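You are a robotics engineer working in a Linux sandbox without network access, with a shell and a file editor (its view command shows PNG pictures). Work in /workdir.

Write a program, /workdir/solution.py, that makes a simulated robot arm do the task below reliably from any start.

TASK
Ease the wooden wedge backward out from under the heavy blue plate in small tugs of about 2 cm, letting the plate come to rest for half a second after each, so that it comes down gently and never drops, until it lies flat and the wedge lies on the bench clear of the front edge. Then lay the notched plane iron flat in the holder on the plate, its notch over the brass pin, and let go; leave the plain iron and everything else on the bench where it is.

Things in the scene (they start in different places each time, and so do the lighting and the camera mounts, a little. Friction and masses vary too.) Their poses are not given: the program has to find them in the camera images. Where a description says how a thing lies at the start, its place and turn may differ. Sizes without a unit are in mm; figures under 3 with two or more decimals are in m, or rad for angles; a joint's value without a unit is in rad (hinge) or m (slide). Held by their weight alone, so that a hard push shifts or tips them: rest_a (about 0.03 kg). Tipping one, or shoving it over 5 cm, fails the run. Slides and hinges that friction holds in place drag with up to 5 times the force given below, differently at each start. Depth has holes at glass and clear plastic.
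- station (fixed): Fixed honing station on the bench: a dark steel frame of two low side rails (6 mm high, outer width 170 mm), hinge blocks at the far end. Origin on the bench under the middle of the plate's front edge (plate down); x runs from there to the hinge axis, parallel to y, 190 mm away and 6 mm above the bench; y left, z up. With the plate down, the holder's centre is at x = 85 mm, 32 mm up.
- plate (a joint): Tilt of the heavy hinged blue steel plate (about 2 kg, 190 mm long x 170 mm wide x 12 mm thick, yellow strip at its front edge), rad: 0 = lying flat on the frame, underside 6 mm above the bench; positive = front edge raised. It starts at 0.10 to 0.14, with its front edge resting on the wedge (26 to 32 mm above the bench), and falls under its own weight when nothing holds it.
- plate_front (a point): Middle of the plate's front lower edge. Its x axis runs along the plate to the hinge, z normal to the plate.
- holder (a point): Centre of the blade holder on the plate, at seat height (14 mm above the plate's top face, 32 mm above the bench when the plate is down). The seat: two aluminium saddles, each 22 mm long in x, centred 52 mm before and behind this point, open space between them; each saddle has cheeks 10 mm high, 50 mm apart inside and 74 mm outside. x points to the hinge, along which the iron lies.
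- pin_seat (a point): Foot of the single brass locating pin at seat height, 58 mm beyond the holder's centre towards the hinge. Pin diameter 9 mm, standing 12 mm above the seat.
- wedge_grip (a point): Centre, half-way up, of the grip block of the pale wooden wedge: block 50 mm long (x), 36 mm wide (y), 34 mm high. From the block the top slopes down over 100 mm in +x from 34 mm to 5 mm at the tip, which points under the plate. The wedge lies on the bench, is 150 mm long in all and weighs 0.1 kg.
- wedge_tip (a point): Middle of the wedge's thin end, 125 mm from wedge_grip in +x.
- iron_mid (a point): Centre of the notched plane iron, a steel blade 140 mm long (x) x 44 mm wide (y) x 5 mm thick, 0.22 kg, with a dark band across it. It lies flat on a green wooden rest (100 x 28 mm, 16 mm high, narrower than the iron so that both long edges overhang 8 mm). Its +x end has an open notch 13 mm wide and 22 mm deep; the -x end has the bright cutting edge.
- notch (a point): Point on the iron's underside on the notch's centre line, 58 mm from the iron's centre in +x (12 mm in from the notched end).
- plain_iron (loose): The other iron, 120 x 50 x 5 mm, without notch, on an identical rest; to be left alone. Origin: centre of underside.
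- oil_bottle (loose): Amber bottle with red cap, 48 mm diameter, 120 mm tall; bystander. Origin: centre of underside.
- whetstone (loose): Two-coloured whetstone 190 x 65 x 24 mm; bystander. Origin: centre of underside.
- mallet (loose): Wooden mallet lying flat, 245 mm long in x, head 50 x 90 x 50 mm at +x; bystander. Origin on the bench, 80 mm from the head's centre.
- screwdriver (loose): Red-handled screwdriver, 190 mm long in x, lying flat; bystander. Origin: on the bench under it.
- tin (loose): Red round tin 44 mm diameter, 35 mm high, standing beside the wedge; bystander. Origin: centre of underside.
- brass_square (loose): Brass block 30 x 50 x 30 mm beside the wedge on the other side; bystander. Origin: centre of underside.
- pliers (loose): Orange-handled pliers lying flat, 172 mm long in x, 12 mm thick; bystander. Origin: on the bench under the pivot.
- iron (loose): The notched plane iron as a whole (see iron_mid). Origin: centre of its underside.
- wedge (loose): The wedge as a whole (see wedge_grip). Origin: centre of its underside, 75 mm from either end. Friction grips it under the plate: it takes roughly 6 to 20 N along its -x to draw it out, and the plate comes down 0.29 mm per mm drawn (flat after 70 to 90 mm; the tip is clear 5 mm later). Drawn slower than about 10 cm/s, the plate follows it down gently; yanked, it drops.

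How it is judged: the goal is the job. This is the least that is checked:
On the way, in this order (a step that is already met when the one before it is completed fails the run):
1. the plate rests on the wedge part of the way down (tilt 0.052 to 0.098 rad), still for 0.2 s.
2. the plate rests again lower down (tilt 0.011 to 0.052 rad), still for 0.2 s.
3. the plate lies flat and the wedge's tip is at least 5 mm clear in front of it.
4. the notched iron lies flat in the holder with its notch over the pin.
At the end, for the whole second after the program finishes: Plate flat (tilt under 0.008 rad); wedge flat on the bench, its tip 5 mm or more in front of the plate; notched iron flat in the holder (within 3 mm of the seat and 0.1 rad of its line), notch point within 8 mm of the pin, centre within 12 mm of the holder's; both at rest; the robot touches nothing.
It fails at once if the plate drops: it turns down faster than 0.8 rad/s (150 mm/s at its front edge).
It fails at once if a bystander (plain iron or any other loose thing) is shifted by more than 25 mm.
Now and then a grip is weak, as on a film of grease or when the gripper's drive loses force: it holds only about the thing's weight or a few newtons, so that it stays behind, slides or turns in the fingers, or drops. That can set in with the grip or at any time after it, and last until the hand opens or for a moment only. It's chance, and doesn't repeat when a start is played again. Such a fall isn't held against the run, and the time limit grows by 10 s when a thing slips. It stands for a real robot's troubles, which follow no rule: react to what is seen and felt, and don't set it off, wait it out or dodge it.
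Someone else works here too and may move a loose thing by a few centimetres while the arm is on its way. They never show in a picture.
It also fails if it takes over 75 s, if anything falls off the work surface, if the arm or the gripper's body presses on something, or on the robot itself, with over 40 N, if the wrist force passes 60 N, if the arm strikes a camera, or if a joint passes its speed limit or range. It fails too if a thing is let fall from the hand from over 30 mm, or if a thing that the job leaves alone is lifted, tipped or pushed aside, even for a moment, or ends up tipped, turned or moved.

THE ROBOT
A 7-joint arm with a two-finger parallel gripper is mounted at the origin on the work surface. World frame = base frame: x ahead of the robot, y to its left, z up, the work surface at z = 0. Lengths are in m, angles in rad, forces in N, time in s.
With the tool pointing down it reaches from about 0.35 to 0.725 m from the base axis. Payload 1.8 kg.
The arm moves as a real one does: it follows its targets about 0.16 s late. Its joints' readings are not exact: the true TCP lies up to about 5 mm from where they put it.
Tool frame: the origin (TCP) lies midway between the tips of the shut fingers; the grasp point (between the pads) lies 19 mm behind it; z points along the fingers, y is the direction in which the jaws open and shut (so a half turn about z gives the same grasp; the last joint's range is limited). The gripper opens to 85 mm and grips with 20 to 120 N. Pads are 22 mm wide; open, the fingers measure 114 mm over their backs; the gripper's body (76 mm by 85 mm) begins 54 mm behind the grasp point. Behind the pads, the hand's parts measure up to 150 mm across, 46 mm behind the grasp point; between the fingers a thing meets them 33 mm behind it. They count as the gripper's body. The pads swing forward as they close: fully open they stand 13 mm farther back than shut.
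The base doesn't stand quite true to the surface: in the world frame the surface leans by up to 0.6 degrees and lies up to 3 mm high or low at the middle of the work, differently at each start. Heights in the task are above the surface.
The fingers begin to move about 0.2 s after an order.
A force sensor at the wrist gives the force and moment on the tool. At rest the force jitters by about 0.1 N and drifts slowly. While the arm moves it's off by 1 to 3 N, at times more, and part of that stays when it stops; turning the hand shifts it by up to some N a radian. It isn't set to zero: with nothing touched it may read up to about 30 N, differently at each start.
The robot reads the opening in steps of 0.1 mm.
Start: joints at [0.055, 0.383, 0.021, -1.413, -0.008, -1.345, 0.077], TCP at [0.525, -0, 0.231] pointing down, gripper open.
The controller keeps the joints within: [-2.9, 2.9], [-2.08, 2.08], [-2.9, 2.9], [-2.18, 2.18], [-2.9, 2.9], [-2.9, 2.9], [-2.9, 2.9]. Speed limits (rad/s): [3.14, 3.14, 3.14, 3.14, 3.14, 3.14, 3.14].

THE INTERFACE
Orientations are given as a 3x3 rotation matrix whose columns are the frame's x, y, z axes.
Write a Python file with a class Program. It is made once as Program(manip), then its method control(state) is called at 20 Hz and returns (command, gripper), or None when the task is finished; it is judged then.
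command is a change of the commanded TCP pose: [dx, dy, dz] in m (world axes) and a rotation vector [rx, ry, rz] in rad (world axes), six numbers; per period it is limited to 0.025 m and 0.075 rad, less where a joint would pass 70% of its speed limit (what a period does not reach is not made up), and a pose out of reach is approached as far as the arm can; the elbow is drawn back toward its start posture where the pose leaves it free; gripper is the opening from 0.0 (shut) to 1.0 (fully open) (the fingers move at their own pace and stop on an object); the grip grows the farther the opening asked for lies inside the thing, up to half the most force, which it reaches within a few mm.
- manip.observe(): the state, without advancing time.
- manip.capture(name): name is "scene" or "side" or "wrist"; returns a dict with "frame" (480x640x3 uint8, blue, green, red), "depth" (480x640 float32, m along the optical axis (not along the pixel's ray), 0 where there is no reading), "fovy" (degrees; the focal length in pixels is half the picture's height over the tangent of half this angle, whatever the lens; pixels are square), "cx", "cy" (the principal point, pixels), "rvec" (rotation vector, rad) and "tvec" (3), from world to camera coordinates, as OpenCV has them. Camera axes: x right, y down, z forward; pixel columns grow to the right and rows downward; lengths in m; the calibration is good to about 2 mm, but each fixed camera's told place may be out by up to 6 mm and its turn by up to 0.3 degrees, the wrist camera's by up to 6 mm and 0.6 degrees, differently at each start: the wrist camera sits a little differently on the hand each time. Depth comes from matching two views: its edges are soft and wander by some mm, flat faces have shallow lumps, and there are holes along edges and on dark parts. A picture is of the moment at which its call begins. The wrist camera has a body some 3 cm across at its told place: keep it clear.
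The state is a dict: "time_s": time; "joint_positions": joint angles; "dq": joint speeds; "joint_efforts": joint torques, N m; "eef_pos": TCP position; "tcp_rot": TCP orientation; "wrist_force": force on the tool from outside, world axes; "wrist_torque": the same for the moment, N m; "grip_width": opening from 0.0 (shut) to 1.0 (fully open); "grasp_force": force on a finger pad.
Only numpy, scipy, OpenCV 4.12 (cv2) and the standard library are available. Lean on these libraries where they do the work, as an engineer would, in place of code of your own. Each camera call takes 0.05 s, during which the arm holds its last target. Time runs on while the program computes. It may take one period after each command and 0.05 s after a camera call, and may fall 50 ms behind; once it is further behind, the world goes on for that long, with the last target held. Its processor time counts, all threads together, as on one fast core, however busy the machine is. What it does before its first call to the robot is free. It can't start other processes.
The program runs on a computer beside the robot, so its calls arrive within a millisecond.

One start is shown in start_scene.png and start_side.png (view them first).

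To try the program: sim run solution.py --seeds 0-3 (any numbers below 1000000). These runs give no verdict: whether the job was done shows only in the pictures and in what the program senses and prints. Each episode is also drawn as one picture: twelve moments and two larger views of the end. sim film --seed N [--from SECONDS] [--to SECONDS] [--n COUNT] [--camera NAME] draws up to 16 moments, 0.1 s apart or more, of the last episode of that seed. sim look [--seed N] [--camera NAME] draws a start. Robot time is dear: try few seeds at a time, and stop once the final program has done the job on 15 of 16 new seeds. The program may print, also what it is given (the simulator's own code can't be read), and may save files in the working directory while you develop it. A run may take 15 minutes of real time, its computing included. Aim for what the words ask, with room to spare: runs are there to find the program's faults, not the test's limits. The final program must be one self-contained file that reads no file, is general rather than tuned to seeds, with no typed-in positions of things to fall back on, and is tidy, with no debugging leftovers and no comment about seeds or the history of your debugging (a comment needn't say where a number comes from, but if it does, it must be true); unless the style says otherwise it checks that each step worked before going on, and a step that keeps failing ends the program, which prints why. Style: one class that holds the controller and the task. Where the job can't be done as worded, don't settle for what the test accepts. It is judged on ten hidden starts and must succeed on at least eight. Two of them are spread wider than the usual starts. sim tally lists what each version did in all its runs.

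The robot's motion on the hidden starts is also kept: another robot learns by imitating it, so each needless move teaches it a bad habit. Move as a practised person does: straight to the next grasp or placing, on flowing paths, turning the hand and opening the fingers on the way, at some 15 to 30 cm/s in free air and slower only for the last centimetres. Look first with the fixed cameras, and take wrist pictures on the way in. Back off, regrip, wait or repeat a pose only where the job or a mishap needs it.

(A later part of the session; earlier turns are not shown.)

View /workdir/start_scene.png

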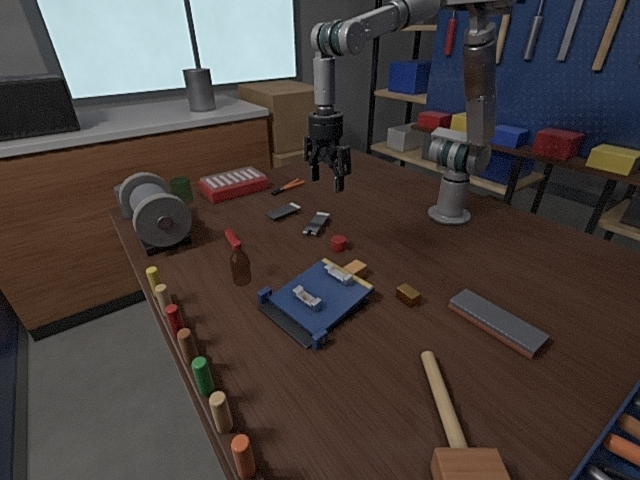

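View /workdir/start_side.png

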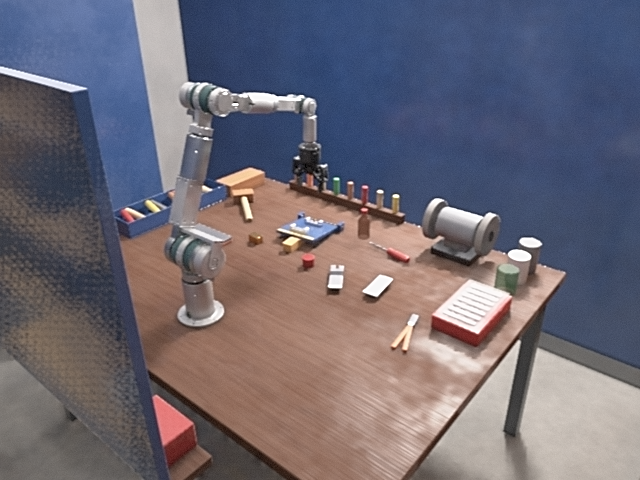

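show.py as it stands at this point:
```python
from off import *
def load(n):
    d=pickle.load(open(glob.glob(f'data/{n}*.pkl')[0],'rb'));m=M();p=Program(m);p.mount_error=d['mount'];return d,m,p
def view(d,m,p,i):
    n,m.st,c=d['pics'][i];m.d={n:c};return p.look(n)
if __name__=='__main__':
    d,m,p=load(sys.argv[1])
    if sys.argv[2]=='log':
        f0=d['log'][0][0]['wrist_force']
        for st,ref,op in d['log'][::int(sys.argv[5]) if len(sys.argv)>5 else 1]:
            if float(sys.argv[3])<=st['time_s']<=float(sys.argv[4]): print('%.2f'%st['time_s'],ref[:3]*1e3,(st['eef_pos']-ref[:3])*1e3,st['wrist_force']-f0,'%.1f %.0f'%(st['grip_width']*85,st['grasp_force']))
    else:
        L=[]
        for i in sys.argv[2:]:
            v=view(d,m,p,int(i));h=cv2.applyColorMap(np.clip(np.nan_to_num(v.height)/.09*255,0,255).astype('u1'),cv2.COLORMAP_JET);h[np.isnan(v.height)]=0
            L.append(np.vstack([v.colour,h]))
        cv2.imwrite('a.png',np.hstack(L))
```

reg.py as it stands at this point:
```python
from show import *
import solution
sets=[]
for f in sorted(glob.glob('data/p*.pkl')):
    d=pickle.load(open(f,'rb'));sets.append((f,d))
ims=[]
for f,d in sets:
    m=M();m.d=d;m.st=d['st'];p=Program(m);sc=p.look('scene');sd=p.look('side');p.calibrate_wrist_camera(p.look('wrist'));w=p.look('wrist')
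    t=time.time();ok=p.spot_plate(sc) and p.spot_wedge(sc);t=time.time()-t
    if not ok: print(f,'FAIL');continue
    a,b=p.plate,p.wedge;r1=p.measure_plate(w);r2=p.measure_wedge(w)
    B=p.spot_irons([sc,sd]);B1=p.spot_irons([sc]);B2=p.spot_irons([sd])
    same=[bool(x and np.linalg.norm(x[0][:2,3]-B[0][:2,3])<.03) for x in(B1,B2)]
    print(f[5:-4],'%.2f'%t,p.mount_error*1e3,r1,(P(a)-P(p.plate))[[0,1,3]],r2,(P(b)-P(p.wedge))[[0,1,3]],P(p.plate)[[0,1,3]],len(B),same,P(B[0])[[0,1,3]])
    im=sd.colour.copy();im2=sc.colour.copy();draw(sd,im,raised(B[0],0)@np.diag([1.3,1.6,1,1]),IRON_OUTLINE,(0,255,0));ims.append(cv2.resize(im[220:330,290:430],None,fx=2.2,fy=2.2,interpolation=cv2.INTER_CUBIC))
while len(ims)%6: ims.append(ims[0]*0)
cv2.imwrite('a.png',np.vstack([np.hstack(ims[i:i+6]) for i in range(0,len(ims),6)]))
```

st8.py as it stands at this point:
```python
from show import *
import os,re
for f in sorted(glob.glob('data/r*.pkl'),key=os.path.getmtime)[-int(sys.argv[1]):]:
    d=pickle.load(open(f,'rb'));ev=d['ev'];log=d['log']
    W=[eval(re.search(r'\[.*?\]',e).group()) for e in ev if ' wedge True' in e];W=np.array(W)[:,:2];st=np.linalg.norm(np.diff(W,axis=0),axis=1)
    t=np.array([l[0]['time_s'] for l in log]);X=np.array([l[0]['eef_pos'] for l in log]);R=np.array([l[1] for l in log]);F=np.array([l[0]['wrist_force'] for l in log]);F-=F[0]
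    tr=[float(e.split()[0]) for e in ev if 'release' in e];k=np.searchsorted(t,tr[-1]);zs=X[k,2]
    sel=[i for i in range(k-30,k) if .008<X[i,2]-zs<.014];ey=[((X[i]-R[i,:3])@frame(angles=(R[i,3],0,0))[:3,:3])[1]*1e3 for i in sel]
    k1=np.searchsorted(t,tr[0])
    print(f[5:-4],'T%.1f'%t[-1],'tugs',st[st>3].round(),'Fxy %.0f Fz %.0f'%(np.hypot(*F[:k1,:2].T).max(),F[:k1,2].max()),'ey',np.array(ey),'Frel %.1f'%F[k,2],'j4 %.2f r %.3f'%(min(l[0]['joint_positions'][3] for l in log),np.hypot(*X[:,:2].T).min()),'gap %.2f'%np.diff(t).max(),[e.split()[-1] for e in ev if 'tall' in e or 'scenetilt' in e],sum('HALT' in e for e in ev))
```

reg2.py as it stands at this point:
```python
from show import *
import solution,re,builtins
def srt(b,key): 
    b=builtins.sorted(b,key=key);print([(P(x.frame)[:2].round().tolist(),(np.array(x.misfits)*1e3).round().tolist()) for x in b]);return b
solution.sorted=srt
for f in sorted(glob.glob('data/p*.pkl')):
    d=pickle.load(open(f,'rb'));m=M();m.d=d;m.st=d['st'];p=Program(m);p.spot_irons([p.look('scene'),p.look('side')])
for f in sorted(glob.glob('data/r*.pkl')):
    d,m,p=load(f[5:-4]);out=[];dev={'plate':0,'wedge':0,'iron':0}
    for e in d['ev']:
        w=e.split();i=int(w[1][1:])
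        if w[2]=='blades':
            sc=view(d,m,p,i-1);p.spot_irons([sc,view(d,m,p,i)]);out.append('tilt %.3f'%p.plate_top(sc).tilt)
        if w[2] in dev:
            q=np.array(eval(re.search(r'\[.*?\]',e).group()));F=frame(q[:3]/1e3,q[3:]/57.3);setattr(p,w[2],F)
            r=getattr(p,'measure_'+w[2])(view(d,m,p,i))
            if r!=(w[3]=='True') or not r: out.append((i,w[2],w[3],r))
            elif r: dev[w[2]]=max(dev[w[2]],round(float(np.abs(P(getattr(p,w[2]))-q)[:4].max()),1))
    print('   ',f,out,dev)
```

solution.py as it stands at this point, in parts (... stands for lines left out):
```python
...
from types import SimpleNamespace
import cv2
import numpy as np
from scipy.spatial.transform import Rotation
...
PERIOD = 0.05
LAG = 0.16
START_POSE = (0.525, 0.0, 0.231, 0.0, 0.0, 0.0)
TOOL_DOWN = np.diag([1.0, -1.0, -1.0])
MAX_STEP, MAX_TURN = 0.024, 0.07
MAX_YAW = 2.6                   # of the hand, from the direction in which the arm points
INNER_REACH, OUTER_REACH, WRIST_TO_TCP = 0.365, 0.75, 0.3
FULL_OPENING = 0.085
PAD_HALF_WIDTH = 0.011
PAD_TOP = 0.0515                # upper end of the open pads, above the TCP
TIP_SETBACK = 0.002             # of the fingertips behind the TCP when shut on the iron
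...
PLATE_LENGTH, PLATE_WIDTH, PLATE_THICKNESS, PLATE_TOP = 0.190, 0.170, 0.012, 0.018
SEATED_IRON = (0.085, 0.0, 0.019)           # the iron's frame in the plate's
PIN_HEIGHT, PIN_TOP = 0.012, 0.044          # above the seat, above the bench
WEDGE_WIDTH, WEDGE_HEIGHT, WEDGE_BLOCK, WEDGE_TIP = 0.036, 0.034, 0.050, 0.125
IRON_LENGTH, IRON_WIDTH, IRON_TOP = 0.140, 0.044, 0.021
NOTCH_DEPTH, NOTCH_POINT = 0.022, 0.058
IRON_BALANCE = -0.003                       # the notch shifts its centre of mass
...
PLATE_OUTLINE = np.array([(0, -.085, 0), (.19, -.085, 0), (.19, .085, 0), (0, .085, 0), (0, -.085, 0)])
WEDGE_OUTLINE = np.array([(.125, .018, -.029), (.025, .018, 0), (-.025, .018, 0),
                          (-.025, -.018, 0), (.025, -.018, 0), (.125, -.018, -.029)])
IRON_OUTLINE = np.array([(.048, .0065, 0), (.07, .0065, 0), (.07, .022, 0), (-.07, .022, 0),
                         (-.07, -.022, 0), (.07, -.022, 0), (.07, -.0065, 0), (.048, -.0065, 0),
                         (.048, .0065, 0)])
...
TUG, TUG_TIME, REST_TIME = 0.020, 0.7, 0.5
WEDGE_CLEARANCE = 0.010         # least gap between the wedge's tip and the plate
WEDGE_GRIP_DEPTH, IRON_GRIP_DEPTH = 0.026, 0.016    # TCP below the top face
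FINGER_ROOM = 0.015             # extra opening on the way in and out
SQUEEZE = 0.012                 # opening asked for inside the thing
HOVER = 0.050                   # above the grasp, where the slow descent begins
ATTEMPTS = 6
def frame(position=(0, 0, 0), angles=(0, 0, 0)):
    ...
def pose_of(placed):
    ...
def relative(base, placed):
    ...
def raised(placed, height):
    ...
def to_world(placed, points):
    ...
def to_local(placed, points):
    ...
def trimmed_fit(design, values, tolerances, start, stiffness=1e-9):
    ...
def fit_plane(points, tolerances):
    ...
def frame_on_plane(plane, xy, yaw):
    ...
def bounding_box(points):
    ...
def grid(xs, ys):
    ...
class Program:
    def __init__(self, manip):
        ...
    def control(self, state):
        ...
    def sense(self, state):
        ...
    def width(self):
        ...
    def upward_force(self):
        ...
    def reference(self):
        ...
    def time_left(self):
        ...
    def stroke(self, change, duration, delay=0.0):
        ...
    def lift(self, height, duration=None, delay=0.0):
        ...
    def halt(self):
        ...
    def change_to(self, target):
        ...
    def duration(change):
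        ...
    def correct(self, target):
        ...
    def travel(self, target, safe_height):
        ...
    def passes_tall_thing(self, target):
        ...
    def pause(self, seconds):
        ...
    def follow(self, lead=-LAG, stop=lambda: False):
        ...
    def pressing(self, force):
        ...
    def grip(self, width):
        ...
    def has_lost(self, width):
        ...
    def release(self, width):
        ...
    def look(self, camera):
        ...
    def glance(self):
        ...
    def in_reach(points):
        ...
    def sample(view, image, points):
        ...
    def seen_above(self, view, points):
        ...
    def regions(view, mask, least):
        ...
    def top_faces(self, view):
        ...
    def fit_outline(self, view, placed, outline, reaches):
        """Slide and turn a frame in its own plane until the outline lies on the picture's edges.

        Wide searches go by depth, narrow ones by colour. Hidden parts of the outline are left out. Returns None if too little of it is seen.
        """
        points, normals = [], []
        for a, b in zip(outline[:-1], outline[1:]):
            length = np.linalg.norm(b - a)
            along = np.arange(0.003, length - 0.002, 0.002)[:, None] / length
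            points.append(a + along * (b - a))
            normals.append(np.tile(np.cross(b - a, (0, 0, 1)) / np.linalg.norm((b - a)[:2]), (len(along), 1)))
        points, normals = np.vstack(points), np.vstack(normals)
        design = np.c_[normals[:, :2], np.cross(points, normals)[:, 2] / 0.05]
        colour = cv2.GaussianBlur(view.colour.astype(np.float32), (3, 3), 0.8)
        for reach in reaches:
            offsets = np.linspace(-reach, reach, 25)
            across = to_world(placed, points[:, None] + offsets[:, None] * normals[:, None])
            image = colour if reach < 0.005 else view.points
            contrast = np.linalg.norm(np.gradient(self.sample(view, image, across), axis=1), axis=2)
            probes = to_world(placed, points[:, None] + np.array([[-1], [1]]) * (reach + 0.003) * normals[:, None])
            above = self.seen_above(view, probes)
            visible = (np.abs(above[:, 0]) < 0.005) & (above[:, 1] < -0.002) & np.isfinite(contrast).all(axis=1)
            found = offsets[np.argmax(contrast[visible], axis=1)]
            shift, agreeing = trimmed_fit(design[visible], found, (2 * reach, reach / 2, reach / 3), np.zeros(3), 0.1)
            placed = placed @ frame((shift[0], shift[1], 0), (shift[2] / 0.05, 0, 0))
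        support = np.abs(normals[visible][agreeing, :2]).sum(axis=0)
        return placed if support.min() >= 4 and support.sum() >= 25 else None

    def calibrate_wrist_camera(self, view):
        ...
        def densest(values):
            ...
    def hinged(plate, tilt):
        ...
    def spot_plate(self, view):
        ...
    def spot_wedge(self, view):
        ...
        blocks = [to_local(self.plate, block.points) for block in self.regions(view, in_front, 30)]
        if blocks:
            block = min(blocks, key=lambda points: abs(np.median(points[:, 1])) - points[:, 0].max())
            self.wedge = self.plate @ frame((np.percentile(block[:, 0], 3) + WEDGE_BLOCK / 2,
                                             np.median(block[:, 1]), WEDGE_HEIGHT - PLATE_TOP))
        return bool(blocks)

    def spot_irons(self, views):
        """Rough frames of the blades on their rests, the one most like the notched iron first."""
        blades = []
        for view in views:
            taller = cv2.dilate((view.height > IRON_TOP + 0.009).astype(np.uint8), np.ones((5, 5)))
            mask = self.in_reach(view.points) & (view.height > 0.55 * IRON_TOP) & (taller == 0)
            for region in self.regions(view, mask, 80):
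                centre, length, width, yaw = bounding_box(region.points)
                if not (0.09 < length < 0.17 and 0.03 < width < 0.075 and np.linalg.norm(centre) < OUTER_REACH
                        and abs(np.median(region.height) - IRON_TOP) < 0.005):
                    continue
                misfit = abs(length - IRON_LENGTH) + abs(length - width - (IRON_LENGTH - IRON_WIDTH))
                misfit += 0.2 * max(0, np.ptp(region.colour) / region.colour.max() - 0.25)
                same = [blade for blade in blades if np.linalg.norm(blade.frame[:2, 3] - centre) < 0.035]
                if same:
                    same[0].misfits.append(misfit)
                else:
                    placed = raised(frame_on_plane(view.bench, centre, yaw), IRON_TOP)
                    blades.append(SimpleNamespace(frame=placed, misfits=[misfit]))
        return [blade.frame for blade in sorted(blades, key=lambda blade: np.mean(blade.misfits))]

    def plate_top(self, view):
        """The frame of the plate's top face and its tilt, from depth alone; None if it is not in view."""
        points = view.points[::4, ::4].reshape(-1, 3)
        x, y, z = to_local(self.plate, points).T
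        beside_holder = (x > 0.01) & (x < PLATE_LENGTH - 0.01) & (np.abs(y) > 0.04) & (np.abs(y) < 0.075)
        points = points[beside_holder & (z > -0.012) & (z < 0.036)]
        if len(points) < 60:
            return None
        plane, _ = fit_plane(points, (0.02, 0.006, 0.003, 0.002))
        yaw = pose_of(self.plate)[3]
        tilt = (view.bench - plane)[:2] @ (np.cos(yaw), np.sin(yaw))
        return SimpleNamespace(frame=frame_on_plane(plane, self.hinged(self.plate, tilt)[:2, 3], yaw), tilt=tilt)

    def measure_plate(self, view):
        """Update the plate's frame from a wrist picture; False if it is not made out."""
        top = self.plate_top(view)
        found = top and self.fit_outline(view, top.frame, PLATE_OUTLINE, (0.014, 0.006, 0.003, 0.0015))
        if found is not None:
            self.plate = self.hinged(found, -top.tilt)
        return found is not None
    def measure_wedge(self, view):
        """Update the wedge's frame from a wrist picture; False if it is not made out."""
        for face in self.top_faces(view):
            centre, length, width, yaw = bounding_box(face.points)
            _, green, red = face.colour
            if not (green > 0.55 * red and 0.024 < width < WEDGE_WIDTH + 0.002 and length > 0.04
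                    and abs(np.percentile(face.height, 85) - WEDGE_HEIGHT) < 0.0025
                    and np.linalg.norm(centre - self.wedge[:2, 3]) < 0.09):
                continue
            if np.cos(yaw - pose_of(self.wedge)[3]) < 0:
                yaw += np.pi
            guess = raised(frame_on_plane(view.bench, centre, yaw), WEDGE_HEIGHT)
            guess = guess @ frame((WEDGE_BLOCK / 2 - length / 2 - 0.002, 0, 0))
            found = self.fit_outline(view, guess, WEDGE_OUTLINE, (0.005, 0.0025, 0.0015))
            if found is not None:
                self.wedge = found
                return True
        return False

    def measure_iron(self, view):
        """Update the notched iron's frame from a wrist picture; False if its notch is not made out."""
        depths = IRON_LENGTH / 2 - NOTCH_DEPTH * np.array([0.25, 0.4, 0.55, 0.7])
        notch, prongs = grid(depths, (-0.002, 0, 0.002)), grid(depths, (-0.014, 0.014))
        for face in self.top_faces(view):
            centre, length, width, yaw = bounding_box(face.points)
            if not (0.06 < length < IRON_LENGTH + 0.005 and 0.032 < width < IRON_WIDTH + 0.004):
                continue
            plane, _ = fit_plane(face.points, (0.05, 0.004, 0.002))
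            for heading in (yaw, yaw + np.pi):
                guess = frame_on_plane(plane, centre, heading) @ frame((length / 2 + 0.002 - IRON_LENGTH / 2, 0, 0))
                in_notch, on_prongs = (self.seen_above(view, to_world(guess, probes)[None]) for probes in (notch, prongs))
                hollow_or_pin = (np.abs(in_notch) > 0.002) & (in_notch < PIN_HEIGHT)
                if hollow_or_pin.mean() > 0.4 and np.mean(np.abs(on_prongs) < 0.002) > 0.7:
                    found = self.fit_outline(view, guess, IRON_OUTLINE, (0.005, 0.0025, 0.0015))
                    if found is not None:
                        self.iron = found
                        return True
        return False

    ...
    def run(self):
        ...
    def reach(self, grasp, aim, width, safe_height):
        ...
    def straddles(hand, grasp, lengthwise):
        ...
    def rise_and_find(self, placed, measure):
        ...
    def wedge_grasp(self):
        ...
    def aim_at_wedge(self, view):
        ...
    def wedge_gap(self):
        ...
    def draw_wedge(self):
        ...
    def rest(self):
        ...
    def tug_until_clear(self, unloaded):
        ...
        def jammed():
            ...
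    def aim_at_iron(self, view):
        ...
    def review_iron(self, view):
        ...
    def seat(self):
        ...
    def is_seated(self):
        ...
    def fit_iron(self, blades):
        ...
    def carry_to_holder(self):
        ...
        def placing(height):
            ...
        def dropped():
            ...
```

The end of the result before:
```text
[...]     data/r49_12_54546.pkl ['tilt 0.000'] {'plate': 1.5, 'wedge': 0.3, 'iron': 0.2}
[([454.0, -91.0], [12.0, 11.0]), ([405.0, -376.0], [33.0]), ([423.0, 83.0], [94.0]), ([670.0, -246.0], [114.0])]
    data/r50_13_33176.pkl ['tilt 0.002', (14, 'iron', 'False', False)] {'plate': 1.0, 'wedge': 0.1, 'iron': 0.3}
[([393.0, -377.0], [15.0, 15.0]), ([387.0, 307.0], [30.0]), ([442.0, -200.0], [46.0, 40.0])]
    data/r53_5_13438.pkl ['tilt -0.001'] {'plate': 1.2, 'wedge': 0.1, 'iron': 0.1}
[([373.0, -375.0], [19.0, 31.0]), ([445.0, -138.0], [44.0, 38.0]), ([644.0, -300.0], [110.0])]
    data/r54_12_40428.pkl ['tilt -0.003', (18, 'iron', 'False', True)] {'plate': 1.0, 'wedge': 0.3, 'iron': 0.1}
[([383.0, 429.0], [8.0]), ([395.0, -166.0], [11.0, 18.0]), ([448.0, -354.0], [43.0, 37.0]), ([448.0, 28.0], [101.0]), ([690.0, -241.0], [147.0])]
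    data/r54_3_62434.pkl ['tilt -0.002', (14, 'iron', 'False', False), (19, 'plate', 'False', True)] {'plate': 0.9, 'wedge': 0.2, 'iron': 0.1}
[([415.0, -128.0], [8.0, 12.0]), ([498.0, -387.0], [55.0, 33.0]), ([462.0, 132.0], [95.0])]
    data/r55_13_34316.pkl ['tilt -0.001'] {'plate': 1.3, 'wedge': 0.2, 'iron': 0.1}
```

```bash
cd /workdir; cat > feat.py <<'E'
from show import *
S=[]
for f in sorted(glob.glob('data/p*.pkl')):
    d=pickle.load(open(f,'rb'));m=M();m.d=d;m.st=d['st'];p=Program(m);S.append((p.look('scene'),p.look('side')))
for vs in S:
  for n,view in zip('CS',vs):
    k=np.ones((3,3))
    taller=cv2.dilate(cv2.erode((view.height>.029).astype('u1'),k),k,iterations=3)
    mask=p.in_reach(view.points)&(view.height>.55*IRON_TOP)&(taller==0);o=[]
    for r in p.regions(view,mask,80):
        rays=r.points-view.eye[:3,3];top=r.points+rays*((IRON_TOP-r.height)/rays[:,2])[:,None]
        top=top[r.height>.015]
        if len(top)<50: continue
        c=top[:,:2].mean(0);ev,V=np.linalg.eigh(np.cov(top[:,:2].T));W,L=np.sqrt(12*ev)
        if not(.09<L<.17 and .025<W<.075 and np.hypot(*c)<.75): continue
        ax=V[:,1]*np.sign(V[:,1]@c);F=raised(frame_on_plane(view.bench,c,np.arctan2(ax[1],ax[0])),IRON_TOP)
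        g=p.sample(view,view.colour.astype('f4').mean(2),to_world(F,grid(np.arange(-.045,.055,.005),(-.01,0,.01)))[None]).reshape(-1,3).mean(1)
        o.append('(%d,%d) L%d W%d h%.0f s%.2f b%.2f'%(*c*1e3,L*1e3,W*1e3,np.median(r.height)*1e3,np.ptp(r.colour)/r.colour.max(),g[12:16].mean()/g[1:9].mean()))
    print(n,' | '.join(o))
E
python3 feat.py
```

```text
C (401,-244) L135 W45 h19 s0.07 b0.87 | (491,-385) L114 W50 h20 s0.09 b1.04
S (487,-390) L117 W46 h20 s0.03 b0.97 | (397,-252) L117 W39 h18 s0.01 b0.56 | (633,216) L134 W61 h21 s0.15 b0.98
C (401,-155) L136 W46 h19 s0.02 b0.84 | (456,-339) L116 W47 h19 s0.04 b1.11
S (390,-160) L113 W50 h20 s0.06 b0.86 | (445,-350) L113 W46 h19 s0.05 b0.94 | (681,-16) L146 W64 h20 s0.35 b0.90 | (371,409) L138 W43 h24 s0.05 b0.99
C (439,-137) L119 W48 h20 s0.01 b1.02 | (379,-440) L135 W47 h19 s0.02 b0.57
S (364,-451) L133 W43 h20 s0.06 b0.64 | (422,-150) L122 W47 h21 s0.07 b0.90 | (650,157) L119 W62 h21 s0.29 b0.77
C (447,-152) L114 W50 h19 s0.05 b1.01 | (510,-427) L133 W48 h20 s0.12 b0.70
S (503,-441) L128 W40 h21 s0.04 b0.50 | (440,-167) L117 W46 h19 s0.01 b1.00 | (380,278) L107 W49 h24 s0.06 b1.23
C (393,-168) L123 W50 h19 s0.01 b1.00 | (362,-443) L133 W45 h19 s0.01 b0.70
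S (354,-451) L126 W45 h19 s0.02 b0.67 | (388,-176) L116 W42 h18 s0.02 b1.01 | (598,200) L142 W62 h22 s0.41 b0.91 | (677,-284) L92 W36 h21 s0.51 b1.05
C (501,-274) L134 W49 h20 s0.08 b0.81 | (468,-365) L112 W53 h20 s0.10 b1.01
S (487,-267) L133 W40 h18 s0.06 b0.59 | (456,-357) L109 W44 h18 s0.05 b0.95 | (390,358) L96 W69 h21 s0.07 b1.01 | (651,-310) L93 W27 h20 s0.50 b1.04 | (721,67) L111 W41 h19 s0.35 b0.81
C (501,432) L96 W25 h23 s0.30 b1.01 | (531,-284) L120 W48 h20 s0.01 b1.00 | (497,-426) L140 W46 h19 s0.02 b0.67
S (500,-437) L128 W41 h20 s0.06 b0.71 | (541,-288) L133 W45 h22 s0.07 b0.99 | (740,20) L140 W53 h21 s0.30 b0.83
C (424,-213) L136 W48 h19 s0.04 b0.63 | (563,-323) L124 W50 h20 s0.04 b1.15
S (401,-223) L120 W40 h18 s0.03 b0.76 | (552,-329) L117 W41 h21 s0.04 b1.02 | (649,142) L93 W56 h21 s0.29 b1.02
C (545,-182) L115 W51 h21 s0.05 b0.98 | (399,-338) L137 W52 h21 s0.09 b0.86
S (383,-346) L128 W38 h17 s0.03 b0.58 | (529,-194) L104 W48 h18 s0.04 b1.04 | (665,160) L101 W64 h20 s0.17 b0.65
C (504,-211) L123 W50 h21 s0.04 b1.02 | (484,-416) L133 W57 h18 s0.08 b0.73
S (480,-416) L134 W45 h18 s0.01 b0.86 | (494,-213) L112 W49 h19 s0.01 b1.00 | (714,157) L151 W52 h18 s0.20 b0.76 | (642,-304) L95 W26 h18 s0.38 b0.98 | (624,285) L147 W35 h18 s0.24 b0.70
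C (425,-173) L118 W53 h21 s0.02 b0.96 | (483,-382) L131 W51 h20 s0.04 b0.76
S (485,-386) L132 W42 h19 s0.01 b0.93 | (433,-175) L116 W52 h20 s0.01 b1.00 | (637,-285) L96 W29 h19 s0.39 b0.99 | (709,79) L121 W51 h20 s0.22 b0.72
C (404,-224) L138 W50 h21 s0.01 b0.65 | (439,-329) L118 W48 h19 s0.00 b1.00
S (391,-227) L133 W46 h19 s0.05 b0.71 | (425,-335) L114 W50 h22 s0.03 b0.98 | (681,-276) L97 W30 h20 s0.52 b1.01 | (678,75) L119 W51 h20 s0.32 b0.83
C (437,-198) L119 W52 h20 s0.05 b0.95 | (391,-440) L133 W51 h20 s0.11 b0.74
S (395,-445) L141 W39 h17 s0.07 b0.61 | (444,-197) L117 W56 h20 s0.08 b0.88 | (379,399) L148 W46 h24 s0.07 b1.01 | (677,-285) L101 W28 h18 s0.44 b0.95 | (652,167) L98 W33 h23 s0.13 b1.16
C (449,-190) L120 W48 h20 s0.02 b1.08 | (404,-364) L126 W47 h20 s0.05 b0.75
S (388,-374) L123 W40 h19 s0.02 b0.73 | (444,-199) L113 W51 h21 s0.03 b1.04 | (715,88) L113 W37 h20 s0.33 b0.79
C (371,-231) L136 W45 h19 s0.01 b0.78 | (426,-351) L109 W52 h19 s0.02 b1.06
S (425,-362) L115 W47 h18 s0.05 b0.98 | (360,-245) L128 W38 h19 s0.04 b0.76 | (640,70) L94 W64 h19 s0.31 b0.72
C (462,-162) L115 W54 h20 s0.02 b1.08 | (532,-402) L136 W46 h20 s0.07 b0.84
S (522,-414) L133 W39 h19 s0.01 b0.72 | (456,-169) L126 W46 h19 s0.01 b1.00
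C (473,435) L98 W25 h24 s0.26 b0.93 | (451,-202) L135 W44 h20 s0.03 b0.65 | (410,-372) L117 W53 h20 s0.04 b0.92
S (408,-372) L109 W53 h20 s0.04 b0.95 | (446,-203) L132 W44 h22 s0.04 b0.63 | (511,461) L160 W26 h19 s0.27 b0.98 | (639,97) L102 W46 h20 s0.31 b0.76
C (445,-131) L120 W47 h20 s0.03 b1.03 | (438,-279) L133 W48 h20 s0.04 b0.82
S (417,-283) L128 W45 h21 s0.05 b0.82 | (430,-137) L119 W43 h18 s0.05 b0.88 | (656,98) L129 W58 h21 s0.36 b0.90 | (689,-291) L94 W32 h18 s0.48 b1.01
C (426,-115) L131 W46 h20 s0.04 b0.69 | (506,-371) L112 W55 h20 s0.07 b0.93
S (498,-371) L115 W49 h20 s0.07 b0.91 | (412,-117) L131 W42 h19 s0.06 b0.78 | (722,82) L120 W54 h20 s0.30 b0.96
C (469,-202) L119 W49 h20 s0.02 b1.00 | (425,-360) L134 W55 h21 s0.04 b0.78
S (415,-358) L115 W47 h18 s0.04 b0.77 | (471,-208) L110 W53 h19 s0.04 b0.94 | (701,102) L134 W50 h19 s0.26 b0.72 | (578,429) L103 W26 h21 s0.23 b1.02
C (438,-178) L124 W49 h21 s0.01 b1.02 | (470,-460) L133 W50 h19 s0.06 b0.77
S (451,-456) L128 W43 h19 s0.05 b0.65 | (421,-179) L113 W46 h20 s0.03 b0.93 | (705,64) L139 W61 h20 s0.33 b0.82
C (473,-127) L136 W45 h21 s0.01 b0.71 | (488,-377) L117 W54 h20 s0.01 b1.00
S (498,-390) L120 W48 h22 s0.05 b0.94 | (473,-142) L137 W40 h18 s0.05 b0.63
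```

```bash
cd /workdir; python3 - <<'E'
s=open('solution.py').read()
a=s.index("    def spot_irons");b=s.index("    def plate_top")
s=s[:a]+'''    def spot_irons(self, views):
        """Rough frames of the blades on their rests, the one most like the notched iron first."""
        blades = []
        for view in views:
            taller = cv2.erode((view.height > IRON_TOP + 0.008).astype(np.uint8), np.ones((3, 3)))
            mask = self.in_reach(view.points) & (view.height > 0.014) & (cv2.dilate(taller, np.ones((7, 7))) == 0)
            for region in self.regions(view, mask, 60):
                placed, misfit = self.match_blade(view, region)
                if misfit > 12 or np.hypot(*placed[:2, 3]) > OUTER_REACH:
                    continue
                same = [blade for blade in blades if np.linalg.norm(blade.frame[:2, 3] - placed[:2, 3]) < 0.035]
                if same:
                    same[0].misfits.append(misfit)
                else:
                    blades.append(SimpleNamespace(frame=placed, misfits=[misfit]))
        blades.sort(key=lambda blade: np.mean(blade.misfits) + 2 * (len(views) - len(blade.misfits)))
        return [blade.frame for blade in blades[:3]]

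    def match_blade(self, view, region):
        """A region's frame as a blade, and its misfit to the notched iron in size, height, colour and dark band."""
        rays = region.points - view.eye[:3, 3]
        top = (region.points + rays * ((IRON_TOP - region.height) / rays[:, 2])[:, None])[:, :2]
        centre = top.mean(axis=0)
        variances, axes = np.linalg.eigh(np.cov(top.T))
        width, length = np.sqrt(12 * np.abs(variances))
        along = axes[:, 1] * np.sign(axes[:, 1] @ centre)
        placed = raised(frame_on_plane(view.bench, centre, np.arctan2(along[1], along[0])), IRON_TOP)
        across = (-0.01, 0, 0.01)
        probes = np.stack([grid(np.linspace(0.015, 0.03, 4), across), grid(np.linspace(-0.04, -0.005, 4), across)])
        band, steel = np.nan_to_num(self.sample(view, view.colour.astype(np.float32), to_world(placed, probes))).mean(axis=(1, 2))
        saturation = np.ptp(region.colour) / (region.colour.max() + 1)
        return placed, (abs(length - 0.95 * IRON_LENGTH) / 0.008 + abs(width - IRON_WIDTH) / 0.007
                        + max(0, abs(np.median(region.height) - IRON_TOP) - 0.002) / 0.002
                        + max(0, saturation - 0.12) / 0.02 + max(0, (band + 1) / (steel + 1) - 0.7) / 0.08)

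'''+s[b:]
open('solution.py','w').write(s)
E
sed -i 's/^solution.sorted=srt/import types\n_m=Program.match_blade\ndef mb(s,v,r):\n    a,b=_m(s,v,r)\n    if b<12: print("(%d,%d) %.1f"%(*a[:2,3]*1e3,b),end=" ")\n    return a,b\nProgram.match_blade=mb\n_s=Program.spot_irons\ndef si(s,v):\n    r=_s(s,v);print("->",P(r[0])[[0,1,3]]);return r\nProgram.spot_irons=si/; s/            if r!=(w\[3\]/            if r and np.abs(P(getattr(p,w[2]))-q)[:4].max()>2: out.append((i,w[2],P(getattr(p,w[2])),q))\n&/' reg2.py; python3 reg2.py;  python3 show.py r47_3_50788 5 6
```

View /workdir/a.png

```text
(401,-243) 3.2 (491,-385) 7.6 (488,-390) 5.6 (397,-253) 2.2 -> [ 401.6 -243.5  -53.2]
(402,-155) 3.1 (456,-338) 7.8 (445,-350) 5.2 (392,-160) 4.7 (371,409) 5.3 (781,-402) 7.0 -> [ 402.4 -155.7   -3.7]
(439,-137) 6.3 (379,-439) 1.3 (364,-452) 0.3 (422,-151) 3.8 (775,-409) 9.0 -> [ 379.6 -439.9   10.1]
(447,-151) 7.2 (512,-426) 1.8 (504,-441) 0.6 (439,-167) 6.1 (790,-401) 7.6 (772,27) 7.3 (708,177) 9.2 -> [ 512.6 -426.5   17.1]
(393,-168) 5.8 (361,-442) 1.0 (355,-452) 0.8 (388,-176) 5.7 (789,-397) 7.2 -> [ 361.5 -443.    -5.6]
(501,-273) 2.8 (469,-365) 7.9 (456,-357) 6.1 (486,-267) 1.0 (374,480) 11.9 -> [ 501.6 -273.6  -17. ]
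(531,-284) 6.3 (498,-426) 1.6 (501,-437) 0.4 (541,-288) 3.7 -> [ 498.4 -426.3   19.4]
(424,-212) 1.5 (563,-323) 7.9 (404,-223) 1.4 (553,-329) 5.7 (763,-423) 4.3 -> [ 424.5 -212.7   13.3]
(545,-182) 6.8 (400,-337) 4.0 (384,-346) 1.2 (530,-194) 8.3 (665,159) 9.7 -> [ 400.  -337.   -20.8]
(504,-211) 6.3 (486,-416) 2.6 (480,-416) 3.2 (493,-214) 6.9 (715,158) 8.3 (625,286) 9.4 (782,-401) 6.0 -> [ 486.2 -416.7  -25.8]
(425,-173) 6.5 (483,-382) 2.9 (486,-386) 3.1 (433,-175) 6.9 (709,79) 8.5 (548,400) 9.2 -> [ 483.2 -382.4   -8.2]
(406,-224) 2.0 (439,-329) 6.5 (391,-227) 1.1 (424,-335) 5.9 (779,-396) 4.8 -> [ 406.2 -224.6   -8.4]
(437,-198) 6.1 (393,-440) 2.2 (395,-445) 2.1 (444,-198) 6.0 (380,399) 7.1 (791,-390) 10.8 -> [ 393.6 -440.4   -7.8]
(450,-190) 7.3 (403,-363) 1.8 (388,-373) 1.5 (444,-199) 7.0 (789,-397) 10.0 -> [ 403.9 -363.5    6.1]
(370,-231) 2.2 (428,-350) 8.7 (425,-362) 6.6 (360,-246) 1.6 (787,-401) 11.4 -> [ 370.9 -231.8   25.2]
(462,-162) 8.5 (531,-402) 3.1 (522,-414) 1.0 (457,-169) 5.2 (787,-402) 7.3 (762,45) 6.6 (707,200) 6.3 -> [ 531.9 -402.5   13.4]
(451,-202) 0.9 (411,-372) 6.4 (407,-372) 7.2 (446,-203) 0.5 (377,401) 10.0 (772,-410) 8.6 -> [ 451.7 -202.8   24.9]
(445,-130) 5.9 (439,-279) 2.5 (416,-283) 2.1 (429,-137) 3.7 (781,-391) 7.5 (371,398) 11.1 -> [ 439.2 -279.3    9.5]
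(427,-115) 0.6 (505,-371) 7.2 (499,-371) 5.3 (411,-118) 1.2 -> [ 427.1 -115.7   17.6]
(469,-201) 6.9 (425,-360) 3.2 (416,-359) 2.9 (470,-208) 7.3 (701,103) 9.1 (794,-392) 10.3 -> [ 425.8 -360.4  -12.3]
(438,-179) 5.8 (470,-459) 2.4 (452,-457) 0.4 (421,-179) 5.1 (779,-403) 9.3 -> [ 470.  -459.2  -24.1]
(473,-126) 1.1 (488,-376) 7.4 (498,-390) 5.5 (388,393) 11.4 (473,-142) 1.1 -> [ 473.3 -126.7   18.8]
(400,-246) 6.5 (417,-395) 0.7 (399,-418) 0.5 (391,-269) 6.3 -> [ 417.6 -395.1   33.7]
    data/r45_13_17004.pkl ['tilt -0.000', (18, 'iron', array([512.3, 147.7,  81.7,  32.2,   0.5,  -0.1]), array([510.7, 139.5,  81.7,  32.2,   0.3,  -0.1])), (18, 'iron', 'False', True)] {'plate': 1.4, 'wedge': 0.9, 'iron': 0.2}
(391,-252) 1.3 (399,-393) 8.1 (384,-248) 1.4 (392,-394) 6.8 (769,-420) 11.0 -> [ 391.1 -252.9  -39.5]
    data/r46_2_33172.pkl [(8, 'wedge', array([450.5,  83.5,  31.6, -58.6,  -0. ,  -0.4]), array([392.6,   6.3,  32.2,  32.2,   0.4,  -0. ])), 'tilt 0.011', (29, 'plate', 'False', False), (29, 'iron', array([527.7,  67. ,  40.9,  31.9,   1.1,   0.3]), array([525.3,  65.6,  41. ,  31.8,   1.1,   0.3]))] {'plate': 0.8, 'wedge': 90.8, 'iron': 2.4}
(401,-245) 3.1 (493,-383) 6.9 (398,-251) 0.9 (487,-391) 5.5 -> [ 402.  -245.2  -53.5]
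    data/r47_21_26641.pkl ['tilt 0.003'] {'plate': 1.4, 'wedge': 0.4, 'iron': 0.1}
(399,-243) 3.4 (490,-384) 7.0 (487,-391) 5.3 (394,-248) 1.4 -> [ 399.9 -243.7  -51.4]
    data/r47_21_46569.pkl ['tilt -0.000'] {'plate': 1.4, 'wedge': 0.4, 'iron': 0.1}
(439,-198) 7.4 (392,-439) 3.1 (396,-444) 1.7 (441,-197) 5.9 (788,-391) 11.1 -> [ 392.3 -439.6   -6.7]
    data/r47_3_25875.pkl ['tilt -0.009', (21, 'plate', 'False', False)] {'plate': 0.8, 'wedge': 0.5, 'iron': 0.3}
(438,-198) 6.6 (391,-440) 3.1 (395,-446) 2.7 (444,-199) 5.5 (375,437) 11.3 (788,-394) 11.4 -> [ 391.3 -440.8   -6.4]
    data/r47_3_50788.pkl [(5, 'plate', 'True', False), (6, 'plate', 'True', False), 'tilt -0.010'] {'plate': 0.3, 'wedge': 0.5, 'iron': 0.1}
(443,-131) 7.5 (436,-279) 3.2 (420,-282) 2.2 (432,-137) 4.4 -> [ 436.7 -279.7    9.5]
    data/r49_12_54546.pkl ['tilt 0.000'] {'plate': 1.5, 'wedge': 0.3, 'iron': 0.2}
(464,-82) 2.5 (396,-383) 7.1 (392,-383) 5.5 (454,-82) 0.3 (779,-414) 9.5 -> [464.2 -82.2   1. ]
    data/r50_13_33176.pkl ['tilt 0.002', (14, 'iron', 'False', False)] {'plate': 1.0, 'wedge': 0.1, 'iron': 0.3}
(451,-191) 7.7 (405,-363) 2.0 (390,-373) 1.0 (444,-197) 6.6 (789,-398) 7.5 -> [ 405.6 -363.8    5.4]
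    data/r53_5_13438.pkl ['tilt -0.001'] {'plate': 1.2, 'wedge': 0.1, 'iron': 0.1}
(451,-128) 6.3 (381,-362) 3.0 (374,-367) 0.6 (440,-135) 5.3 (787,-395) 4.9 -> [ 381.4 -362.8   26.4]
    data/r54_12_40428.pkl ['tilt -0.003', (18, 'iron', array([603. , 119.7,  80.9,  18.6,   0.8,   0.7]), array([599.1, 111.7,  81. ,  18.7,   0.7,   0.6])), (18, 'iron', 'False', True)] {'plate': 1.0, 'wedge': 0.3, 'iron': 0.1}
(403,-155) 2.1 (456,-340) 8.4 (392,-162) 3.4 (447,-350) 5.7 (368,421) 4.3 (779,-401) 4.5 -> [ 403.5 -155.9   -4.3]
    data/r54_3_62434.pkl ['tilt -0.002', (14, 'iron', 'False', False), (19, 'plate', 'False', True)] {'plate': 0.9, 'wedge': 0.2, 'iron': 0.1}
(425,-117) 0.7 (506,-372) 6.2 (502,-368) 5.9 (406,-121) 2.0 -> [ 425.  -117.4   17.2]
    data/r55_13_34316.pkl ['tilt -0.001'] {'plate': 1.3, 'wedge': 0.2, 'iron': 0.1}
```

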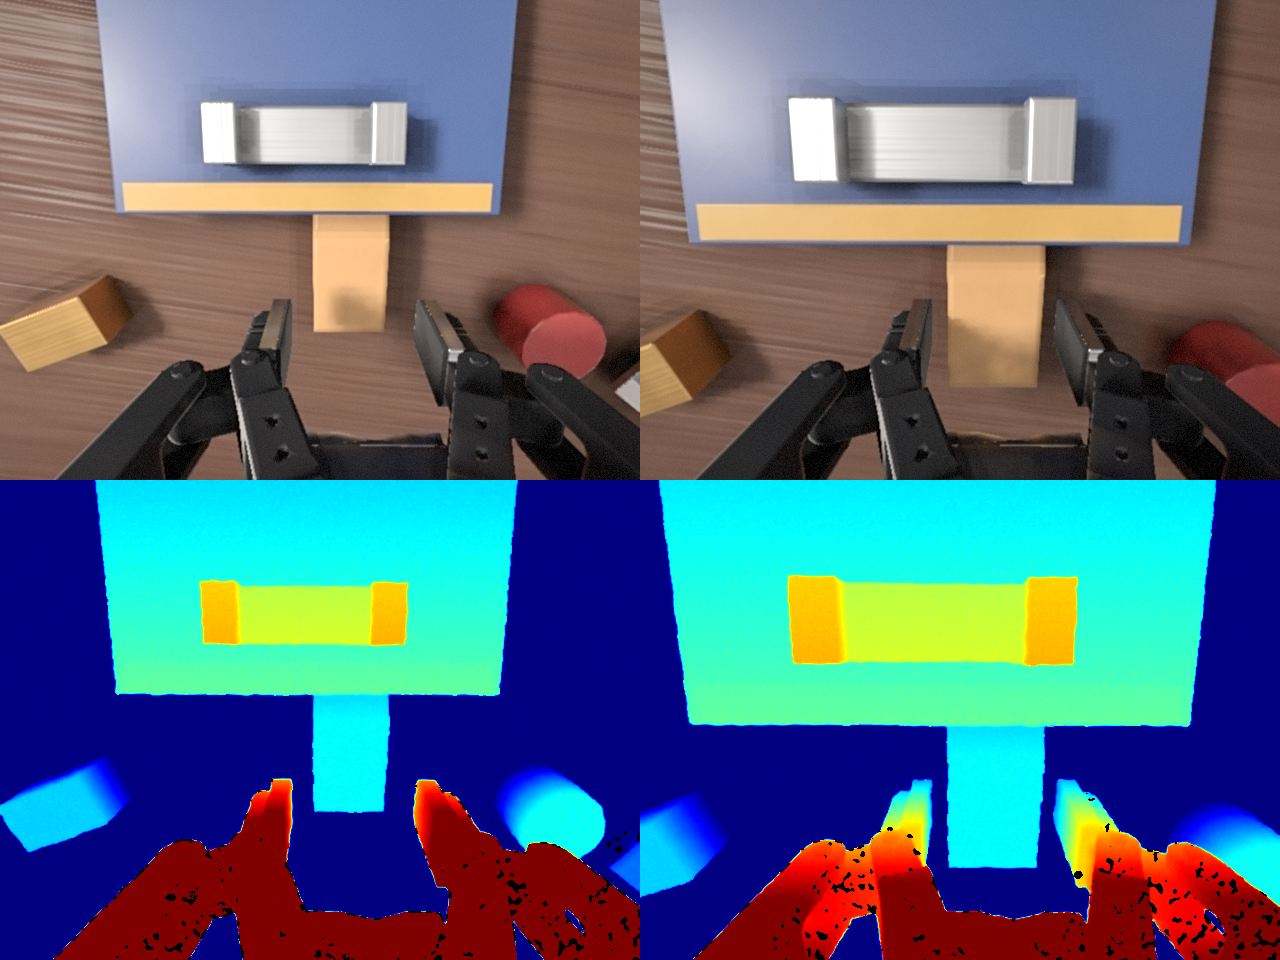

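```bash
cd /workdir; cat > dbg.py <<'E'
from show import *
import solution
d,m,p=load('r47_3_50788');v=view(d,m,p,5);p.plate=frame((.477,.0363,.0151),(8.2/57.3,0,0))
t=p.plate_top(v);print(P(t.frame),t.tilt)
o=solution.trimmed_fit
def tf(A,b,*a):
    r=o(A,b,*a)
    for n in((-1,0),(1,0),(0,1),(0,-1)):
        k=(A[:,:2]@n)>.9
        if k.any():print(n,k.sum(),r[1][k].sum(),np.percentile(b[k],(10,50,90))*1e3,end=' | ')
    print(r[0]*1e3);return r
solution.trimmed_fit=tf
print(P(p.fit_outline(v,t.frame,PLATE_OUTLINE,(0.014, 0.006, 0.003, 0.0015))))
E
python3 dbg.py
```

```text
[480.2  36.8  39.9   8.2   7.7   0. ] 0.133266060281934
(-1, 0) 83 83 [0.  1.2 1.2] | (0, 1) 41 41 [0. 0. 0.] | (0, -1) 42 42 [-1.2 -1.2 -1.2] | [-0.7  0.3  0.3]
(-1, 0) 83 83 [0.  0.  0.5] | (0, 1) 42 42 [-1.  -0.5 -0.5] | (0, -1) 42 42 [-1.  -0.5 -0.5] | [-0.  -0.  -0.1]
(-1, 0) 83 82 [-1.8 -1.5 -1.2] | (0, 1) 42 42 [-1.  -1.  -0.7] | (0, -1) 42 38 [-0.7 -0.7 -0.5] | [ 1.5 -0.2  0. ]
(-1, 0) 83 80 [-0.2 -0.1  0.2] | (0, 1) 41 0 [-1.  -0.8 -0.6] | (0, -1) 41 1 [-1.1 -0.9 -0.6] | [ 0.1  0.6 -0.1]
None
```

```bash
cd /workdir; python3 - <<'E'
s=open('solution.py').read()
def rep(a,b):
    global s
    assert s.count(a)==1,a
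    s=s.replace(a,b)
rep("""            shift, agreeing = trimmed_fit(design[visible], found, (2 * reach, reach / 2, reach / 3), np.zeros(3), 0.1)
""","""            tolerances = np.maximum((2 * reach, reach / 2, reach / 3), 0.0015)
            shift, agreeing = trimmed_fit(design[visible], found, tolerances, np.zeros(3), 0.1)
""")
rep("(0.014, 0.006, 0.003, 0.0015)","(0.014, 0.006, 0.0025)")
s=s.replace("(0.005, 0.0025, 0.0015)","(0.005, 0.002)")
rep("""                    and np.linalg.norm(centre - self.wedge[:2, 3]) < 0.09):
""","""                    and np.linalg.norm(centre - self.wedge[:2, 3]) < 0.09
                    and abs(np.cos(yaw - pose_of(self.wedge)[3])) > 0.8
                    and to_local(self.plate, face.points)[:, 0].mean() < 0):
""")
rep("misfit > 12","misfit > 10")
open('solution.py','w').write(s)
E
python3 reg2.py | grep data/; python3 reg.py | cut -c1-110
cat > inject2.py <<'E'

_Inj = Program
class Program(_Inj):
    def spot_irons(s,v):
        r=super().spot_irons(v)
        return [r[1],r[0]] if SWAP else r
    def measure_iron(s,v):
        r=super().measure_iron(v)
        if r and SHIFT:
            s.n_i=getattr(s,'n_i',0)+1
            if s.n_i<=2: s.iron=s.iron@frame((-.02,.03,0),(.15,0,0))
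        return r
E
mk(){ (cat solution.py devtail.py; echo "MODE=$2; WEDGE=$3; SWAP=$4; SHIFT=$5"; cat inject.py inject2.py) > $1.py; }
mk i1 0.58 0 1 0; mk i2 0.42 0 0 1;
sim run i1.py --seeds 10-11; sim run i2.py --seeds 12-13; python3 st8.py 4
```

```text
    data/r45_13_17004.pkl [(2, 'wedge', array([420.5, 108.5,  31.5,  35.1,   0.8,  -0. ]), array([419.3, 110.2,  31.5,  32.5,   0.8,  -0.1])), 'tilt -0.000', (18, 'iron', array([512.9, 148.1,  81.7,  32.2,   0.5,  -0.1]), array([510.7, 139.5,  81.7,  32.2,   0.3,  -0.1])), (18, 'iron', 'False', True)] {'plate': 1.0, 'wedge': 2.6, 'iron': 0.7}
    data/r46_2_33172.pkl [(3, 'wedge', array([427.9,  21.6,  31. ,  28.8,   0.5,  -0.2]), array([425.6,  25.3,  31. ,  32.3,   0.5,  -0.2])), 'tilt 0.013', (29, 'plate', 'False', False), (29, 'iron', array([527.6,  66.8,  40.9,  31.9,   1.1,   0.3]), array([525.3,  65.6,  41. ,  31.8,   1.1,   0.3]))] {'plate': 0.8, 'wedge': 3.7, 'iron': 2.3}
    data/r47_21_26641.pkl ['tilt 0.003'] {'plate': 1.4, 'wedge': 0.1, 'iron': 0.2}
    data/r47_21_46569.pkl ['tilt -0.000', (18, 'plate', 'True', False)] {'plate': 1.4, 'wedge': 0.1, 'iron': 0.1}
    data/r47_3_25875.pkl ['tilt -0.009', (21, 'plate', 'False', False)] {'plate': 0.8, 'wedge': 0.1, 'iron': 0.4}
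    data/r47_3_50788.pkl ['tilt -0.010'] {'plate': 0.8, 'wedge': 0.2, 'iron': 0.5}
    data/r49_12_54546.pkl ['tilt 0.000'] {'plate': 1.5, 'wedge': 0.1, 'iron': 0.3}
    data/r50_13_33176.pkl ['tilt 0.002', (14, 'iron', 'False', False)] {'plate': 1.0, 'wedge': 0.4, 'iron': 0.3}
    data/r53_5_13438.pkl ['tilt -0.001'] {'plate': 1.2, 'wedge': 0.1, 'iron': 0.2}
    data/r54_12_40428.pkl ['tilt -0.003', (18, 'iron', array([603.5, 119.9,  80.9,  18.6,   0.8,   0.7]), array([599.1, 111.7,  81. ,  18.7,   0.7,   0.6])), (18, 'iron', 'False', True)] {'plate': 1.0, 'wedge': 0.3, 'iron': 0.3}
    data/r54_3_62434.pkl ['tilt -0.002', (14, 'iron', 'False', False), (19, 'plate', 'False', True)] {'plate': 0.9, 'wedge': 0.2, 'iron': 0.3}
    data/r55_13_34316.pkl ['tilt -0.001'] {'plate': 1.3, 'wedge': 0.8, 'iron': 0.1}
p0 0.05 [ 2.  -0.7  2.9] True [-0.  -2.6  2.8] True [-3.2 -1.3  1.8] [472.5 220.4  24.4] 2 [True, True] [ 401.
p1 0.06 [-1.7 -2.1  1.6] True [-6.1 -2.8  0.7] True [-7.6  0.8  1.1] [542.1  40.3   6.1] 3 [True, True] [ 402.
p1108770 0.05 [-0.7 -1.   2.3] True [5.1 1.6 0.8] True [5.  5.5 0.9] [489.1 160.   26.1] 2 [True, True] [ 379.
p11116764 0.05 [-0.4 -0.6 -3.1] True [-0.3  2.3  2.4] True [-1.6  3.6  2.2] [585.2  13.4  29.8] 3 [True, True]
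p12123957 0.04 [ 3.  -6.1  1.2] True [-5.1  4.7  2.2] True [-6.8  6.3  1.6] [451.8 219.6  16. ] 2 [True, True]
p12303772 0.06 [-0.8 -3.   0.1] True [-1.1 -5.9  0.9] True [-4.3 -6.2  0.9] [560.9  26.4  34.9] 2 [True, True]
p14018574 0.06 [-0.2 -1.7  1. ] True [-4.5 -3.3  1.5] True [-7.9  0.7  1.5] [568.2  12.7  28.4] 2 [True, True]
p1498498 0.06 [-2.   0.3  1.1] True [-2.6  1.5  1.4] True [-2.5  3.8  1.4] [477.6 196.3   6.6] 2 [True, True] 
p15243899 0.06 [ 2.4 -3.1  1.4] True [ 2.9 -1.3  2.6] True [0.9 0.9 2.2] [487.3 223.5   5.8] 3 [True, True] [ 
p15662719 0.04 [ 3.6 -0.3 -6. ] True [-1.  -6.6  0.3] True [-0.1 -7.   0.2] [549.1 140.2  33.5] 3 [True, True]
p16217871 0.05 [-2.7  0.1 -2.8] True [-8.6 -0.   0.9] True [-7.8  1.4  1. ] [525.8 103.   17.3] 3 [True, True]
p1707251 0.05 [-1.3  1.6  1.9] True [-2.8  1.5  1.7] True [-8.4  4.5  1.8] [519.2 118.8   9.9] 2 [True, True] 
p2 0.05 [-3.  -1.3 -0.2] True [-3.5  5.1  0.8] True [-4.4  7.8  0.8] [477.   36.1   8.3] 3 [True, True] [ 393.
p3 0.05 [-0.8  3.5  1.3] True [ 2.4 -3.2  1.5] True [ 0.7 -1.3  1.6] [534.1  51.4  38.3] 2 [True, True] [ 403.
p3320894 0.06 [ 3.8  0.4 -4.8] True [-4.3  2.4 -0.8] False [0. 0. 0.] [460.7 104.8  15.9] 2 [True, True] [ 370
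p3416790 0.05 [ 2.6 -5.7  0.9] True [-2.2 -5.3  2. ] True [-1.6 -0.9  1.8] [575.4  57.7  23.2] 3 [True, True] 
p3470534 0.06 [ 6.7 -1.1  0.5] True [-4.4  0.6  1.3] True [-9.3 -1.6  1.1] [465.   83.8  26.3] 3 [True, True] 
p4 0.05 [ 5.4 -1.4 -2.5] True [ 0.5 -0.9  1.1] True [ 0.3 -0.1  1.1] [497.  127.2  15.1] 2 [True, True] [ 439.
p5 0.04 [ 2.5 -0.5 -4.6] True [-3.3 -3.3  2.2] True [-0.4  3.3  2.3] [556.1 131.    8.5] 2 [True, True] [ 427.
p8015871 0.06 [ 2.1 -0.9  2. ] True [-1.7 -3.9  1.9] True [ 1.4 -0.4  1.9] [521.1 115.3  21.4] 3 [True, True] 
p8493746 0.06 [ 1.6 -1.9 -1.8] True [ 1.9  0.  -1.1] True [ 2.6 -0.1 -0.9] [549.1  44.5  31.3] 2 [True, True] 
p9135786 0.05 [-1.7 -0.4  3.4] True [-8.1  4.3 -1.2] True [-6.9  3.8 -1.2] [564.9 133.4  22.8] 2 [True, True] 
seed 10: stopped at 26.25 s: the program stopped with an error, or used up its computing time (26.25 s)
  peaks (forces smoothed over 0.04 s; joint_speed as a share of its limit): {'wrist_N': 45.11, 'joint_speed': 0.76}
  printed:
    Traceback (most recent call last):
      File "/workdir/i1.py", line 825, in control
        r=super().control(st)
      File "/workdir/i1.py", line 787, in control
        pickle.dump(dict(log=s.log,pics=s.rec.pics,ev=s.ev,mount=s.mount_error),open(f'data/{name}.pkl','wb'))
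        ~~~~~~~~~~~^^^^^^^^^^^^^^^^^^^^^^^^^^^^^^^^^^^^^^^^^^^^^^^^^^^^^^^^^^^^^^^^^^^^^^^^^^^^^^^^^^^^^^^^^^^
    OSError: [Errno 27] File too large
    Giving up: the iron could not be seated in the holder.
seed 11: stopped at 24.35 s: the program stopped with an error, or used up its computing time (24.35 s)
  peaks (forces smoothed over 0.04 s; joint_speed as a share of its limit): {'wrist_N': 7.65, 'joint_speed': 0.33}
  printed:
    Traceback (most recent call last):
      File "/workdir/i1.py", line 825, in control
        r=super().control(st)
      File "/workdir/i1.py", line 787, in control
        pickle.dump(dict(log=s.log,pics=s.rec.pics,ev=s.ev,mount=s.mount_error),open(f'data/{name}.pkl','wb'))
        ~~~~~~~~~~~^^^^^^^^^^^^^^^^^^^^^^^^^^^^^^^^^^^^^^^^^^^^^^^^^^^^^^^^^^^^^^^^^^^^^^^^^^^^^^^^^^^^^^^^^^^
    OSError: [Errno 27] File too large
    The plate is down, the wedge is clear and the notched iron is in the holder.
seed 10 drawn, picture: /workdir/pics/film_39_10.png
seed 11 drawn, picture: /workdir/pics/film_39_11.png
2 run
seed 12: ran (24.55 s, 0.05 s of it while the program computed)
  peaks (forces smoothed over 0.04 s; joint_speed as a share of its limit): {'wrist_N': 8.75, 'joint_speed': 0.33}
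  printed:
    The plate is down, the wedge is clear and the notched iron is in the holder.
    r50_26_59051 end iron vs seat [0.1, -0.2, 0.2, -0.1, -0.1, 0.0] wedge clear 21.0 grips ['34.7', '41.8', '40.8'] misses []
seed 13: stopped at 26.60 s: the program stopped with an error, or used up its computing time (26.6 s)
  peaks (forces smoothed over 0.04 s; joint_speed as a share of its limit): {'wrist_N': 39.03, 'joint_speed': 0.65}
  printed:
    Traceback (most recent call last):
      File "/workdir/i2.py", line 825, in control
        r=super().control(st)
      File "/workdir/i2.py", line 787, in control
        pickle.dump(dict(log=s.log,pics=s.rec.pics,ev=s.ev,mount=s.mount_error),open(f'data/{name}.pkl','wb'))
        ~~~~~~~~~~~^^^^^^^^^^^^^^^^^^^^^^^^^^^^^^^^^^^^^^^^^^^^^^^^^^^^^^^^^^^^^^^^^^^^^^^^^^^^^^^^^^^^^^^^^^^
    OSError: [Errno 27] File too large
    The plate is down, the wedge is clear and the notched iron is in the holder.
seed 12 drawn, picture: /workdir/pics/film_41_12.png
seed 13 drawn, picture: /workdir/pics/film_41_13.png
2 run
Traceback (most recent call last):
  File "/workdir/st8.py", line 4, in <module>
    d=pickle.load(open(f,'rb'));ev=d['ev'];log=d['log']
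_pickle.UnpicklingError: pickle data was truncated
```

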